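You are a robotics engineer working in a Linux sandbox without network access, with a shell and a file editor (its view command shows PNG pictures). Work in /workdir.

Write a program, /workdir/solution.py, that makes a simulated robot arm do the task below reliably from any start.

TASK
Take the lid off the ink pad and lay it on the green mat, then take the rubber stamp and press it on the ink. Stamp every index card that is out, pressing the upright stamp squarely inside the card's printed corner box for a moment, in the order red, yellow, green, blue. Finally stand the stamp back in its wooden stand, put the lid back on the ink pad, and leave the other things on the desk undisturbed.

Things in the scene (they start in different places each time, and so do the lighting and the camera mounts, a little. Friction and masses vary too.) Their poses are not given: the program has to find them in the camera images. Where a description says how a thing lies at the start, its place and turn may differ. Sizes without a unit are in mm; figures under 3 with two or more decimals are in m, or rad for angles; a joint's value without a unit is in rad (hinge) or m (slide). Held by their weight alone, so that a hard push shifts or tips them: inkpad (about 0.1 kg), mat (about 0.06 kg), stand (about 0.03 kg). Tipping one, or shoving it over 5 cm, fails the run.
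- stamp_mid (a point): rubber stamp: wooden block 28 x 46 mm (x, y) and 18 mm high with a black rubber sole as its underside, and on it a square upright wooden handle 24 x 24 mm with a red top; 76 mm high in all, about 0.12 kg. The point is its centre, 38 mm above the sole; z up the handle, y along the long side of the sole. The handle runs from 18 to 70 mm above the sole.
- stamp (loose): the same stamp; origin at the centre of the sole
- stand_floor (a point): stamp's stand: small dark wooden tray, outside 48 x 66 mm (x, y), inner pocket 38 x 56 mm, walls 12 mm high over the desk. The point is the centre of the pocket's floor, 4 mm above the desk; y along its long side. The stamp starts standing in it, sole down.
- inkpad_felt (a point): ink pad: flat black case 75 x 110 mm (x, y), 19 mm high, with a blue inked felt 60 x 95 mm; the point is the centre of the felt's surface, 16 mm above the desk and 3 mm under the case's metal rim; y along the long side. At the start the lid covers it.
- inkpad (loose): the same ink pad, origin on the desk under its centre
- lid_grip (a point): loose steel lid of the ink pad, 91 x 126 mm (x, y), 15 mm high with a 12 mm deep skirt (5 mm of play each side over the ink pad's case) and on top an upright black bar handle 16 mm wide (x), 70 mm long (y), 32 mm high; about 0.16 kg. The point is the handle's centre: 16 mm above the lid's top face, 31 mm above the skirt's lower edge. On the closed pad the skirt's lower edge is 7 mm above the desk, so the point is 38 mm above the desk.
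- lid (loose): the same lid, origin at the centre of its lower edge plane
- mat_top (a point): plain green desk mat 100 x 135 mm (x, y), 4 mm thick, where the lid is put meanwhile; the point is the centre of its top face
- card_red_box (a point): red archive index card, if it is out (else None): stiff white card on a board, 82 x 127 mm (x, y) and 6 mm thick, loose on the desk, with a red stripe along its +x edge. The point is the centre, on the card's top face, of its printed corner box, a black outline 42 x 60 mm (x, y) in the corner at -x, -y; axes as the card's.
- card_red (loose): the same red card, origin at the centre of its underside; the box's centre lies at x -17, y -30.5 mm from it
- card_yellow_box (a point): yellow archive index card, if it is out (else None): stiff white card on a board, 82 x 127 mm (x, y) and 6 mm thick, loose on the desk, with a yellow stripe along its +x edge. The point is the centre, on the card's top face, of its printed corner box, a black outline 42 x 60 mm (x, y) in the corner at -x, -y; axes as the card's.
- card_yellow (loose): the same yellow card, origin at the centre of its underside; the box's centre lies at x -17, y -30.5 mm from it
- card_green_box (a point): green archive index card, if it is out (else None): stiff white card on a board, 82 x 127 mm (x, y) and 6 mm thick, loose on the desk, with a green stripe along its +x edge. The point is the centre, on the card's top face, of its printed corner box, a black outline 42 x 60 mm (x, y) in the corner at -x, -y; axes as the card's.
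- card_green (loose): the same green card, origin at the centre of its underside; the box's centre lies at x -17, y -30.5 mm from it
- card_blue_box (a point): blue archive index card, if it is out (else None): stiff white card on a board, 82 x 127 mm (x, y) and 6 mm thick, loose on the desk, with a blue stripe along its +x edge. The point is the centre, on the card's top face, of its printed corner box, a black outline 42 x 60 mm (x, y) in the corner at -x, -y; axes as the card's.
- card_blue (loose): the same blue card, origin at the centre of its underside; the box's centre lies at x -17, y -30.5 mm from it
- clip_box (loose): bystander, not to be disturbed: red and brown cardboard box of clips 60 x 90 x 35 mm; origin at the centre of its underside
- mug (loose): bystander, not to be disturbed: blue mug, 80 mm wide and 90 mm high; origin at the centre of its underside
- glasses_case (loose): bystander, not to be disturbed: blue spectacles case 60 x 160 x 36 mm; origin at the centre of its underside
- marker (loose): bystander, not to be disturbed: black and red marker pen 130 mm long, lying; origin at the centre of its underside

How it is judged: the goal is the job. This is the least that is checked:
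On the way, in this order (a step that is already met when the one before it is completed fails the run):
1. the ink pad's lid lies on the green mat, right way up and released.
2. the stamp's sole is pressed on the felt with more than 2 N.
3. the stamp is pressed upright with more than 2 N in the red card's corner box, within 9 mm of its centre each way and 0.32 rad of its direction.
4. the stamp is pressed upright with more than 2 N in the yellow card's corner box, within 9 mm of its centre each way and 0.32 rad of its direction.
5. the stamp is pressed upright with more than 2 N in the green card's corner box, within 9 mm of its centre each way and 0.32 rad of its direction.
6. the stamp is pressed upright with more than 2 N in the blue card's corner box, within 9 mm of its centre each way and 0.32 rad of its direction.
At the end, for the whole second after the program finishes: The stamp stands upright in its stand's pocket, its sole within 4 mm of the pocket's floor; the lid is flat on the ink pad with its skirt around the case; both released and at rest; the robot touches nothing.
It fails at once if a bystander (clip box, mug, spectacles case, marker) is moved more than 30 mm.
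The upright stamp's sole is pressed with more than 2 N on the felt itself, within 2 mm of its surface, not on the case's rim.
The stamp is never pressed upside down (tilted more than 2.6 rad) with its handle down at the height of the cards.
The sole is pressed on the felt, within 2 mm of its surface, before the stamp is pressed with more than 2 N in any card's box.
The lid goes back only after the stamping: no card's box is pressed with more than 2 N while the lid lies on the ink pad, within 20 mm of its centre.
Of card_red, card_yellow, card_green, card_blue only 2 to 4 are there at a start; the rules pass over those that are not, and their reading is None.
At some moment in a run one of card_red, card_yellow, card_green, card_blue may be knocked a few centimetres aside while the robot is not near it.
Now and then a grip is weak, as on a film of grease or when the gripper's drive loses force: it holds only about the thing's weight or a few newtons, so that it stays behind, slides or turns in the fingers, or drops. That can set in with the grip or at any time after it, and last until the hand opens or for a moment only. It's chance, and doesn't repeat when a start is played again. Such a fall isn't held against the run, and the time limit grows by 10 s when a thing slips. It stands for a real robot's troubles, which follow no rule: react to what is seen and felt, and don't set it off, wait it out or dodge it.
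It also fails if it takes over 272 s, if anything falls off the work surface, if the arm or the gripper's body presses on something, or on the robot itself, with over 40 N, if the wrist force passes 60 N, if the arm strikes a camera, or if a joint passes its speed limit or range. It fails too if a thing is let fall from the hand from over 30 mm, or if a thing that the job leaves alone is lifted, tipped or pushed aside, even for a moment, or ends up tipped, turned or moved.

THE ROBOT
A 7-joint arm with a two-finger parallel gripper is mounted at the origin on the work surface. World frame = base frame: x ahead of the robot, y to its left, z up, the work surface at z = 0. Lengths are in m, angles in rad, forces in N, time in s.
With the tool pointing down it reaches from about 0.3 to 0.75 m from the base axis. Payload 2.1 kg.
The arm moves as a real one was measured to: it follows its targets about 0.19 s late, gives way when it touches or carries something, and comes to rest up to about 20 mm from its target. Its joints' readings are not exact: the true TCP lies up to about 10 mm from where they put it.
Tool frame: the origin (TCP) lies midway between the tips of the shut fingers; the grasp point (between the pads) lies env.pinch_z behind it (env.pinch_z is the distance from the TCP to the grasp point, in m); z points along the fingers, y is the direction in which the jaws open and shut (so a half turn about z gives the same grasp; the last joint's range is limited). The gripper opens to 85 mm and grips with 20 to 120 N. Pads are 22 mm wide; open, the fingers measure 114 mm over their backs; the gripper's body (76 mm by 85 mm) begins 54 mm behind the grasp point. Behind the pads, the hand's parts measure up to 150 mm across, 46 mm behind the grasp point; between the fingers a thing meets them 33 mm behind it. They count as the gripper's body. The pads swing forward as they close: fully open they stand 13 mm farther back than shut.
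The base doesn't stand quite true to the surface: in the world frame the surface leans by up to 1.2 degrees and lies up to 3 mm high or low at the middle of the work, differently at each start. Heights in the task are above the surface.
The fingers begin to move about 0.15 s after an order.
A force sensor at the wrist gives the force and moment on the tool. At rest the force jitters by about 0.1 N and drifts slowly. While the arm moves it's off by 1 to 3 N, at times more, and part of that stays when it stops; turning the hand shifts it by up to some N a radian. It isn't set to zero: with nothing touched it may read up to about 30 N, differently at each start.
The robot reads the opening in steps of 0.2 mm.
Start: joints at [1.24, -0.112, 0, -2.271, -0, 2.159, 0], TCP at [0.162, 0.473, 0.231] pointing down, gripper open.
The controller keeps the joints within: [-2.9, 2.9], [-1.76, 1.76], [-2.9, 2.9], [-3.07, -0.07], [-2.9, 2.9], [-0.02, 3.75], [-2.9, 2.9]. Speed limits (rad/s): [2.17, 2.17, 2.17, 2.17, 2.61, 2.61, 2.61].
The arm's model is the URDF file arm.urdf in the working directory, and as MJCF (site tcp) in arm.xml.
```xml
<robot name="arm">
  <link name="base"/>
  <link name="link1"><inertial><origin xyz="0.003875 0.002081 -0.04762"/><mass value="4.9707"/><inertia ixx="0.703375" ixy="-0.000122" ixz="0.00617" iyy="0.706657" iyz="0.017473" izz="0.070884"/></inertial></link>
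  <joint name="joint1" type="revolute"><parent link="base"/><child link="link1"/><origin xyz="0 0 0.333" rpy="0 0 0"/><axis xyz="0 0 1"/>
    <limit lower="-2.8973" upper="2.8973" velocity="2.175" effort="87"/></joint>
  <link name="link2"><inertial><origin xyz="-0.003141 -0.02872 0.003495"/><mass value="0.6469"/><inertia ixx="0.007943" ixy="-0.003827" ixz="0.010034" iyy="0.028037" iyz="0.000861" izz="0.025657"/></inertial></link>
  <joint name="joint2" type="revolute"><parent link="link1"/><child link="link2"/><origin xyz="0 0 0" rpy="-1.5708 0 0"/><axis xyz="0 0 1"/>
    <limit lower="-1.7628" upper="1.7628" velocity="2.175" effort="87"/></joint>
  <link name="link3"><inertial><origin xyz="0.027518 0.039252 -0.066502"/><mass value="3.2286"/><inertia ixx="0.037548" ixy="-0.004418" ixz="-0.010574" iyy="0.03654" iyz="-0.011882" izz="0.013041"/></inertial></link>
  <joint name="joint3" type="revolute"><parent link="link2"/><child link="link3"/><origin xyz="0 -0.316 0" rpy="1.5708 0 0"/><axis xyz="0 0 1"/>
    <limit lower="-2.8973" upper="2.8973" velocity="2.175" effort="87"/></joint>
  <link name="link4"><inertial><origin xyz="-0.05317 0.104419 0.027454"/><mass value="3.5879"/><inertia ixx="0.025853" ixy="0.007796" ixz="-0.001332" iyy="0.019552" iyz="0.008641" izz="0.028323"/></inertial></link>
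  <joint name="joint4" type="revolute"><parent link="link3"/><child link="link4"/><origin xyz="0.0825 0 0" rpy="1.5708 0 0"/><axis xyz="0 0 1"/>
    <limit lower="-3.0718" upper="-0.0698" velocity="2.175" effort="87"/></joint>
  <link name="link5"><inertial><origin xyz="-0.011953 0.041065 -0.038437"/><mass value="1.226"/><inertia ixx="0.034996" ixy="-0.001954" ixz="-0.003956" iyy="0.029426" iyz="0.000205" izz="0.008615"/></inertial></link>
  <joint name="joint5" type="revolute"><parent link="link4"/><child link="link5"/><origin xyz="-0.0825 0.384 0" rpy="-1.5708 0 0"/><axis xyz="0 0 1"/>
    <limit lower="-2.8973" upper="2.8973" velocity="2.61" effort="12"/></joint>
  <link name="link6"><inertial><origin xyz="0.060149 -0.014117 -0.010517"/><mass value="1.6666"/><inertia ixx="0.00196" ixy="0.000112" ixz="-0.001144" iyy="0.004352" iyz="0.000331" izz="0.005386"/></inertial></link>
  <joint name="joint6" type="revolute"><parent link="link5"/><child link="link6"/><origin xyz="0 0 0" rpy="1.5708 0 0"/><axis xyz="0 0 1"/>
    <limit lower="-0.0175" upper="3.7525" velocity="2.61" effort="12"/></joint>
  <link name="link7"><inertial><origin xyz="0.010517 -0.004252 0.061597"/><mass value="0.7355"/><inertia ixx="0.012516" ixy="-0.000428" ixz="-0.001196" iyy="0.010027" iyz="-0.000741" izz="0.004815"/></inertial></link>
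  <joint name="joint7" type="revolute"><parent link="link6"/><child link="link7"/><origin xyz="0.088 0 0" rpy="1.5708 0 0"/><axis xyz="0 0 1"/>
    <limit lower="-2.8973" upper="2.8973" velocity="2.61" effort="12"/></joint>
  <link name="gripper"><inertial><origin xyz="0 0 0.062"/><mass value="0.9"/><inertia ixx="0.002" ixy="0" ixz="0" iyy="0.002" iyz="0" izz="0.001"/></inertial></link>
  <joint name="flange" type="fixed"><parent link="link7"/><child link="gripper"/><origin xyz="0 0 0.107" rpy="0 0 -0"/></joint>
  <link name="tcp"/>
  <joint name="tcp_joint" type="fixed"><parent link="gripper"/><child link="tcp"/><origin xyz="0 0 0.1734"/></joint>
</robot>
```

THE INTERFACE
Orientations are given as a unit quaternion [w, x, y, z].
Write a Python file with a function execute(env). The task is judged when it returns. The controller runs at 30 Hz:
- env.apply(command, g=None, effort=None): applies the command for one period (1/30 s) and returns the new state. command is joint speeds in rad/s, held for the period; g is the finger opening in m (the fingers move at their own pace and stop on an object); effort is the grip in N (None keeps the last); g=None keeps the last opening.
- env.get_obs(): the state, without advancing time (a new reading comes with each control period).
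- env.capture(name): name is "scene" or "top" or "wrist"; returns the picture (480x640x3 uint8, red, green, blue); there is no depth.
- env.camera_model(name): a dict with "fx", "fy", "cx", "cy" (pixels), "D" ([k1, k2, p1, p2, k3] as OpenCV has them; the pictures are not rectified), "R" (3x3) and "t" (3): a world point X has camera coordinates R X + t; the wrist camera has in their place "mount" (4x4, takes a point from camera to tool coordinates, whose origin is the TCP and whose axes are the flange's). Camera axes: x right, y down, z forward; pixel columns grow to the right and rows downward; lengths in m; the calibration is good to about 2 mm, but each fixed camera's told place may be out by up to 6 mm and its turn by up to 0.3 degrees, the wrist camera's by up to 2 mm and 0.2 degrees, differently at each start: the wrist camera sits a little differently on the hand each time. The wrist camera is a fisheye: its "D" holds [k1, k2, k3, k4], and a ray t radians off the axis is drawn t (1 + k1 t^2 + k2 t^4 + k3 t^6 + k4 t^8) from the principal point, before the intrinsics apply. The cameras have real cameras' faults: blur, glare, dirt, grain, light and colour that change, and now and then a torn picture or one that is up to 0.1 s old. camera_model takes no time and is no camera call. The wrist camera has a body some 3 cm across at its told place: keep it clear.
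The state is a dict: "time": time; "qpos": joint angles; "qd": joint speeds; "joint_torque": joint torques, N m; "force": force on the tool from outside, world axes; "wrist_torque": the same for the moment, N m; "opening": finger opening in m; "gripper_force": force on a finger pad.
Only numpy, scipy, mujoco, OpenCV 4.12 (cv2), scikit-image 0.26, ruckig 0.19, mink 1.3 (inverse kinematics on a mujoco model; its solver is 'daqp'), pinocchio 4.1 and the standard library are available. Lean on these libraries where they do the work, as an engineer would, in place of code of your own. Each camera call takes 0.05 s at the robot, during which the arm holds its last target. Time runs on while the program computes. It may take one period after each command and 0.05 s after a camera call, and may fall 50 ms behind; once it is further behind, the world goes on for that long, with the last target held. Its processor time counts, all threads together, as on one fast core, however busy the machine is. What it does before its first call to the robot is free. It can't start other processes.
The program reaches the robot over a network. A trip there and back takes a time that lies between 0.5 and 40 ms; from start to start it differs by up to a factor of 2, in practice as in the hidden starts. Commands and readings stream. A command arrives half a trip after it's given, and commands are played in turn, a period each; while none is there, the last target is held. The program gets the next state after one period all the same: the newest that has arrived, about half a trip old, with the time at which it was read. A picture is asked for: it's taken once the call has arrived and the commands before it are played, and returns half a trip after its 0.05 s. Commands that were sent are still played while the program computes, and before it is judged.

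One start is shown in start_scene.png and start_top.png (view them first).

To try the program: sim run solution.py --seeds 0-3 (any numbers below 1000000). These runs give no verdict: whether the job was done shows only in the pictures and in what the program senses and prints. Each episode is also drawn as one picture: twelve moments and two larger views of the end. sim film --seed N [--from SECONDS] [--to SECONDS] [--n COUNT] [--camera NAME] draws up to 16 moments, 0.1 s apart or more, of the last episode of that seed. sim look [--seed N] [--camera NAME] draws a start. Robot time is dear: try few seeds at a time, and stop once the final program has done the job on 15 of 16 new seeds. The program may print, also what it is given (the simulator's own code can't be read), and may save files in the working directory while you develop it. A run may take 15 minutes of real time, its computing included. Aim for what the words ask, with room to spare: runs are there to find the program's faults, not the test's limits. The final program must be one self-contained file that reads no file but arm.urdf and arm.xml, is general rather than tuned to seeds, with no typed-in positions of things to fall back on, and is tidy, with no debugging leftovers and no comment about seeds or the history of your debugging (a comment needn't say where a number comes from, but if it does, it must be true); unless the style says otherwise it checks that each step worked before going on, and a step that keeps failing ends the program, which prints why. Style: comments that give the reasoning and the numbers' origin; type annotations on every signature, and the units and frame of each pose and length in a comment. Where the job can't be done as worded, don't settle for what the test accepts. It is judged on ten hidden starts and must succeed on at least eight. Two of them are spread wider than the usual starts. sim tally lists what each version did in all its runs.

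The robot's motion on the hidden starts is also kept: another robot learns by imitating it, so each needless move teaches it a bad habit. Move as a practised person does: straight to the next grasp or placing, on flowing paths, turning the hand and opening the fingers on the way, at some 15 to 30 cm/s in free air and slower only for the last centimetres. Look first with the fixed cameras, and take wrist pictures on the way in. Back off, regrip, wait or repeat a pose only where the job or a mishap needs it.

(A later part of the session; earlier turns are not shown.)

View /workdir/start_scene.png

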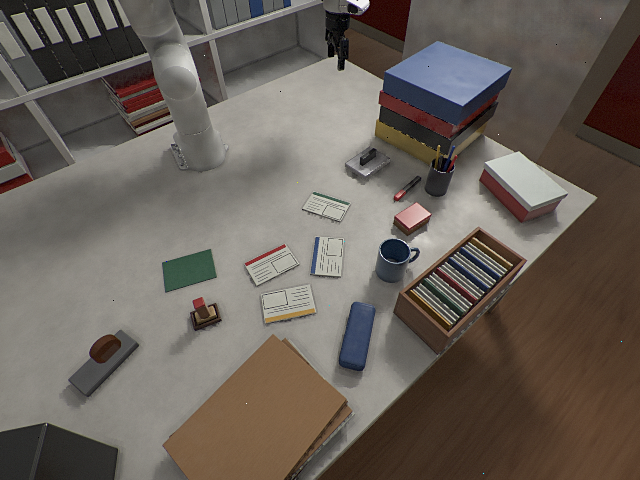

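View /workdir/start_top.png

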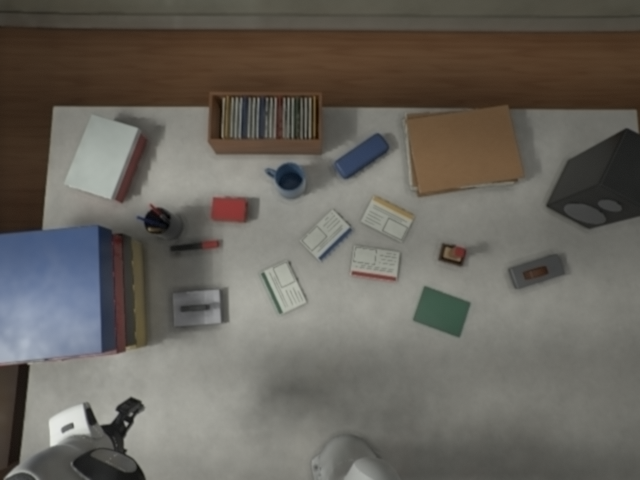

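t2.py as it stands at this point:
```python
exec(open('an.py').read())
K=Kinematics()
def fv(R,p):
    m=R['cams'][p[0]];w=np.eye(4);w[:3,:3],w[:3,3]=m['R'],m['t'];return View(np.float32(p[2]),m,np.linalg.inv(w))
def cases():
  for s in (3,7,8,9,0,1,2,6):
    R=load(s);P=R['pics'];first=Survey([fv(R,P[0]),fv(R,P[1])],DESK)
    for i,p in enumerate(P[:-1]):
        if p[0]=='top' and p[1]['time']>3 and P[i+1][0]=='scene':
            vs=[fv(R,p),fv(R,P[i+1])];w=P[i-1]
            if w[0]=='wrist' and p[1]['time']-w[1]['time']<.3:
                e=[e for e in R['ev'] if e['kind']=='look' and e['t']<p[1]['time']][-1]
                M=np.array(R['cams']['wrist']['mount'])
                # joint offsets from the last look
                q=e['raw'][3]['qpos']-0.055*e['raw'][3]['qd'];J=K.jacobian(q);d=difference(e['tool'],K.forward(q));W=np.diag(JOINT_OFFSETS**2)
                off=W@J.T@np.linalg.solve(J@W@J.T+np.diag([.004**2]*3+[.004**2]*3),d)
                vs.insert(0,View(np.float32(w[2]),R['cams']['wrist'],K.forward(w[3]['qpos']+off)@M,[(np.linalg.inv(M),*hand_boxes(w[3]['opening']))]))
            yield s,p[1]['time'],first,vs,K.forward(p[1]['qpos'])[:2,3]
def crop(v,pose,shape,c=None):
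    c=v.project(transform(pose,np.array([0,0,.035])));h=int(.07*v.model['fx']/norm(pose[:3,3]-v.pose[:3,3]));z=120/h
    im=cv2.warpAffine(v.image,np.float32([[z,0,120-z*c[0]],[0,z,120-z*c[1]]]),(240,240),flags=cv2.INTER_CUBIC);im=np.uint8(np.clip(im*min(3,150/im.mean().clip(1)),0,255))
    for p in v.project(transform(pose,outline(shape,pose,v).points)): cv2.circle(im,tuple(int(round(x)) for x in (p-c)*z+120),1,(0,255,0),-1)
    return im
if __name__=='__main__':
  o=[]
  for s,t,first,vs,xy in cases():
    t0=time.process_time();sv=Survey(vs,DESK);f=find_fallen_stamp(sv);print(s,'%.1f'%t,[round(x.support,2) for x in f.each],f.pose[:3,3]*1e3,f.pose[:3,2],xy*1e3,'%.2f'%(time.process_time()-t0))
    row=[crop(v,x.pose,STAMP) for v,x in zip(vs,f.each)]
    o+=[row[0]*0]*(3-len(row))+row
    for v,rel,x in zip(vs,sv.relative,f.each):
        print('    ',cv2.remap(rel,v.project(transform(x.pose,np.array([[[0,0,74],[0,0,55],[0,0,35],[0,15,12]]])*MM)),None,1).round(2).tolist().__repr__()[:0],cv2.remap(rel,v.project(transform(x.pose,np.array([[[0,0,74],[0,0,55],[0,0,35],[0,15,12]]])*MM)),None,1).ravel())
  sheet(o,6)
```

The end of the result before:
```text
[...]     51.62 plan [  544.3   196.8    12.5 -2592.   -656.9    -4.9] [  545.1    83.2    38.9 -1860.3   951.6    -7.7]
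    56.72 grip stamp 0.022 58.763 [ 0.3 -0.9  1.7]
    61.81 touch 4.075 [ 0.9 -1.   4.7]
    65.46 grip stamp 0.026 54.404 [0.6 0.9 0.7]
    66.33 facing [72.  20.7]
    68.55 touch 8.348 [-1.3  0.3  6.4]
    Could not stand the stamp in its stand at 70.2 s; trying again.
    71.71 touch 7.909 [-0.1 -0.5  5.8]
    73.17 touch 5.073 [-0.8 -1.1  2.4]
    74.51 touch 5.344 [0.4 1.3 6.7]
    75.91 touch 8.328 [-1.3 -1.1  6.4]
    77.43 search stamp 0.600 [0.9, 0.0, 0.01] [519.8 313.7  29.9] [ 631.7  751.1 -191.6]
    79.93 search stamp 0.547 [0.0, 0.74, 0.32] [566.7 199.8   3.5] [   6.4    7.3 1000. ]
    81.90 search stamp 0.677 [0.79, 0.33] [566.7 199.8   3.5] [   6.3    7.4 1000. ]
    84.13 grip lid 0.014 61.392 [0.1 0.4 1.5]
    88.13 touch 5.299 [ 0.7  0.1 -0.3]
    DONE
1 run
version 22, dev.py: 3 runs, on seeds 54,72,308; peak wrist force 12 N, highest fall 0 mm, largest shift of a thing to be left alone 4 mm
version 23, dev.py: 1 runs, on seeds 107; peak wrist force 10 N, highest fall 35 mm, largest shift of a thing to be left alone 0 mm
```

```bash
cd /workdir && export OMP_NUM_THREADS=1; for s in 308 54 72; do sim film --seed $s --n 2 --camera top | sed 's/picture: //' > /tmp/p; cp $(cat /tmp/p) pics/se_$s.png; done; cat > t11.py <<'E'
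exec(open('t2.py').read().split("if __name__")[0])
o=[]
for s in (308,54,72):
    im=cv2.imread(f'pics/se_{s}.png');w=im.shape[1]//2;a,b=im[:,:w],im[:,w:2*w]
    g=lambda x:cv2.cvtColor(x,cv2.COLOR_BGR2GRAY)
    c=np.dstack([g(a),g(b),g(b)])[100:280,130:370];o.append(cv2.convertScaleAbs(cv2.resize(c,(640,480),interpolation=cv2.INTER_CUBIC),alpha=1.6))
    R=load(s);T=R['tr'];F=np.array([x['force'] for x in T]);d=np.linalg.norm(np.diff(F,axis=0),axis=1)
    print(s,[(round(T[i+1]['time'],2),np.diff(F,axis=0)[i].round(),round(T[i+1]['opening']*1e3),round(T[i+1]['aim'][2]*1e3)) for i in np.flatnonzero(d>5) if T[i+1]['gripper_force']<30])
R=load(107)
for p in [p for p in R['pics'] if p[1]['time']>76 and p[0]=='scene'][-2:]+[p for p in R['pics'] if p[1]['time']>76 and p[0]=='top'][-2:-1]:
    c=fv(R,p).project(np.array([.567,.2,.02])).astype(int);o.append(cv2.resize(p[2][c[1]-30:c[1]+30,c[0]-40:c[0]+40],(640,480),interpolation=cv2.INTER_CUBIC))
for p in [p for p in R['pics'] if p[1]['time']>76 and p[0]=='wrist'][:3]: o.append(p[2])
sheet(o,3)
E
python t11.py
```

View /workdir/pics/a.png

```text
308 []
54 []
72 []
```

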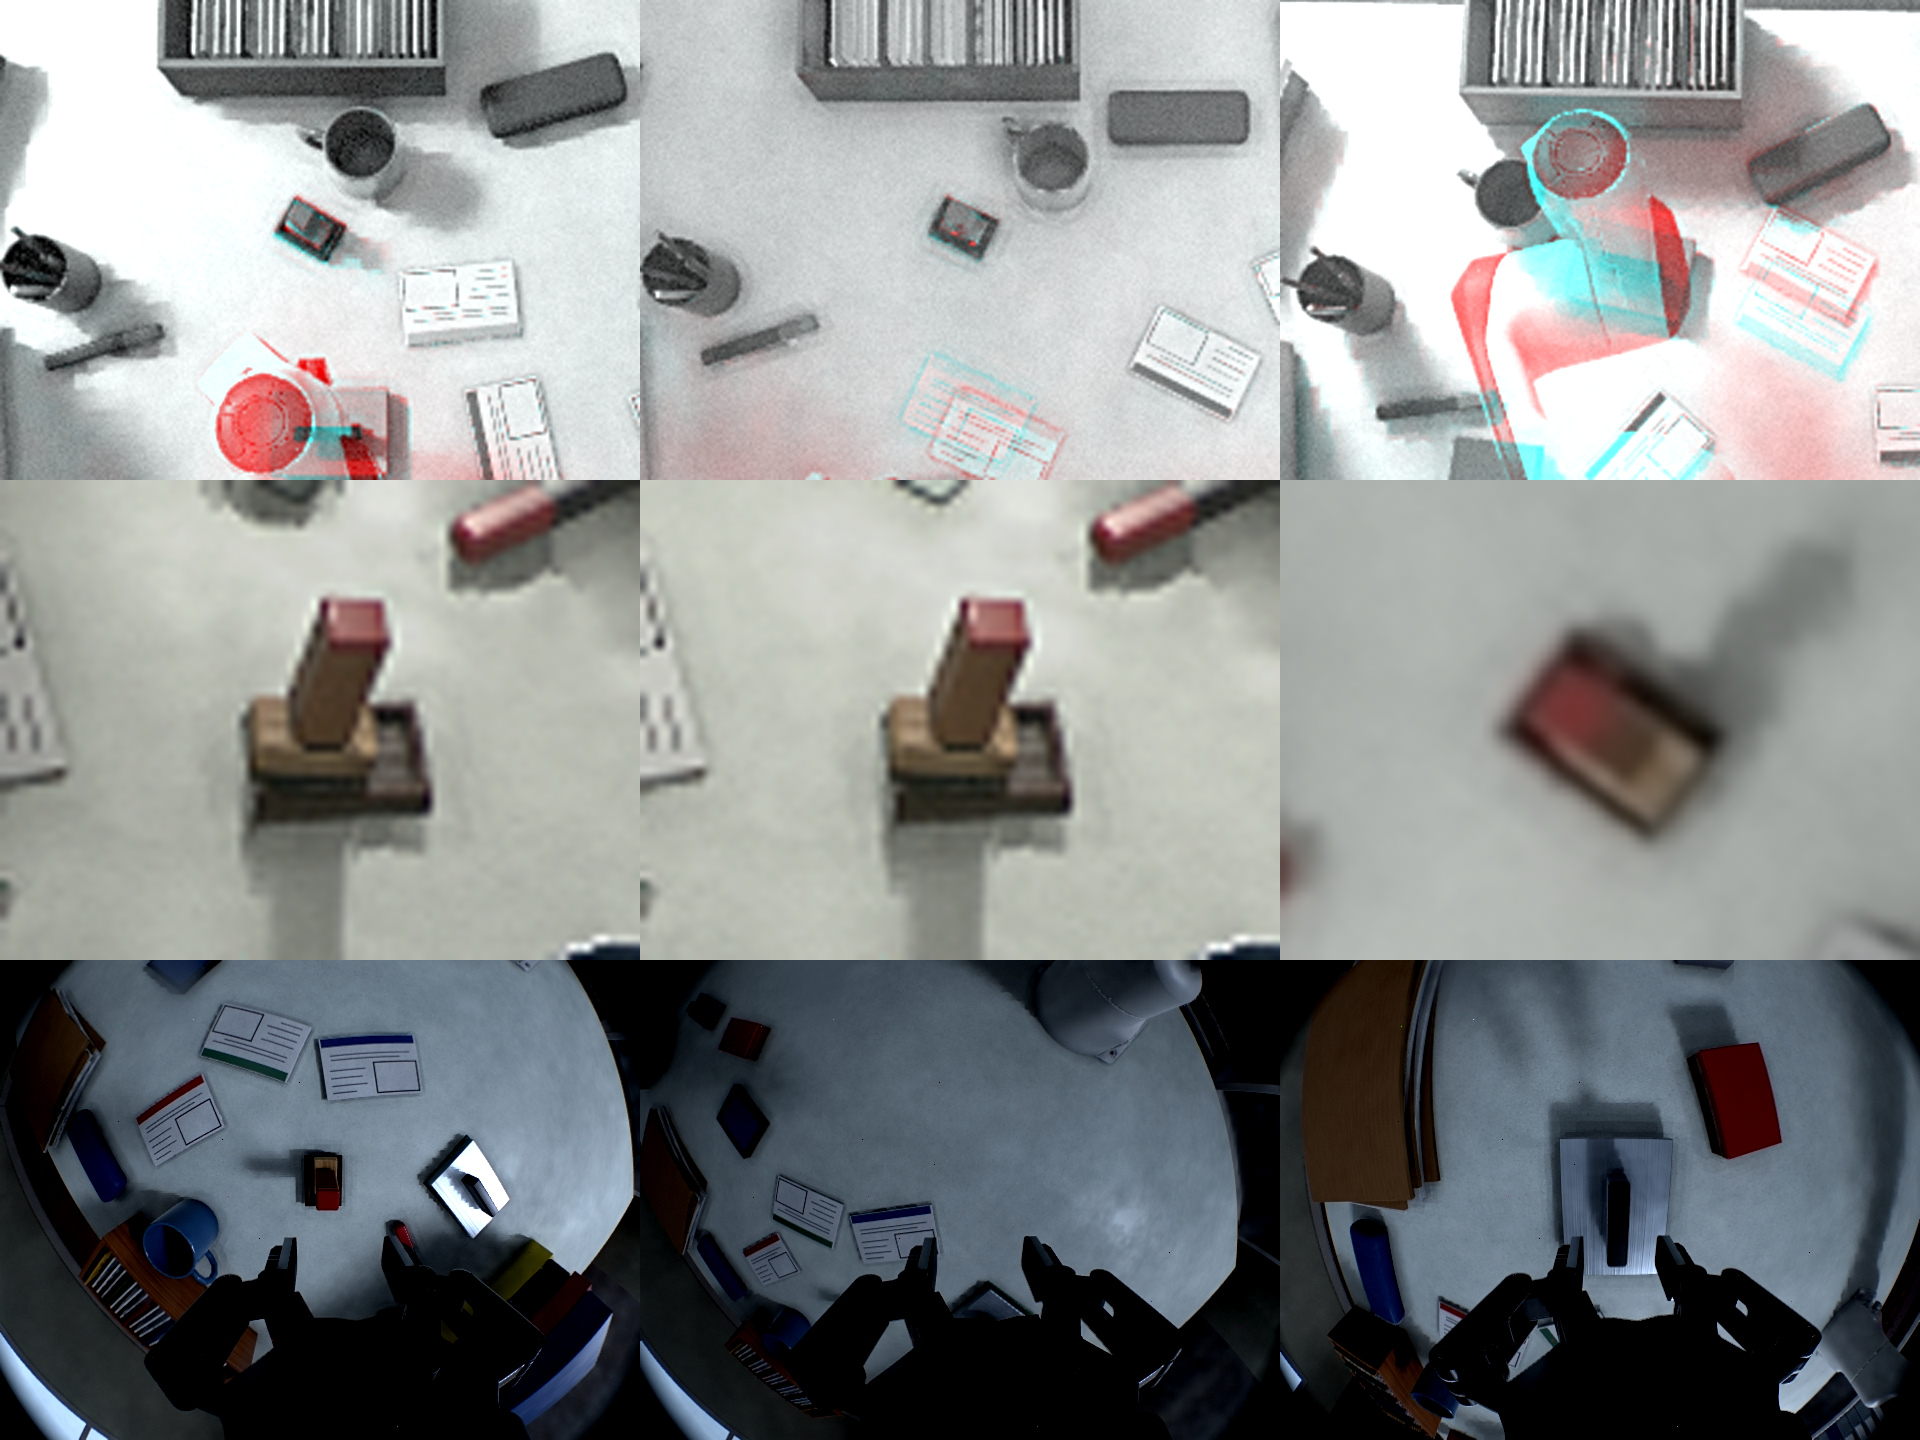

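```bash
cd /workdir && export OMP_NUM_THREADS=1; cat > t12.py <<'E'
exec(open('t2.py').read().split("if __name__")[0])
o=[]
for s in (72,54,308):
    R=load(s);P=R['pics'];a=[p for p in P if p[0]=='scene'];v=fv(R,a[0]);c=v.project(np.array([.62,.16,0])).astype(int)
    g=lambda p:(lambda x:x/cv2.GaussianBlur(x,(0,0),30))(np.float32(p[2]).mean(2))
    A,B=g(a[0]),g(a[-1]);im=np.uint8(np.clip(np.dstack([A,B,B])*170,0,255))
    o.append(cv2.resize(im[c[1]-90:c[1]+120,c[0]-150:c[0]+130],None,fx=3.4,fy=3.4,interpolation=cv2.INTER_CUBIC))
sheet(o,2);motion(load(72))
E
python t12.py
```

View /workdir/pics/a.png

View /workdir/pics/b.png

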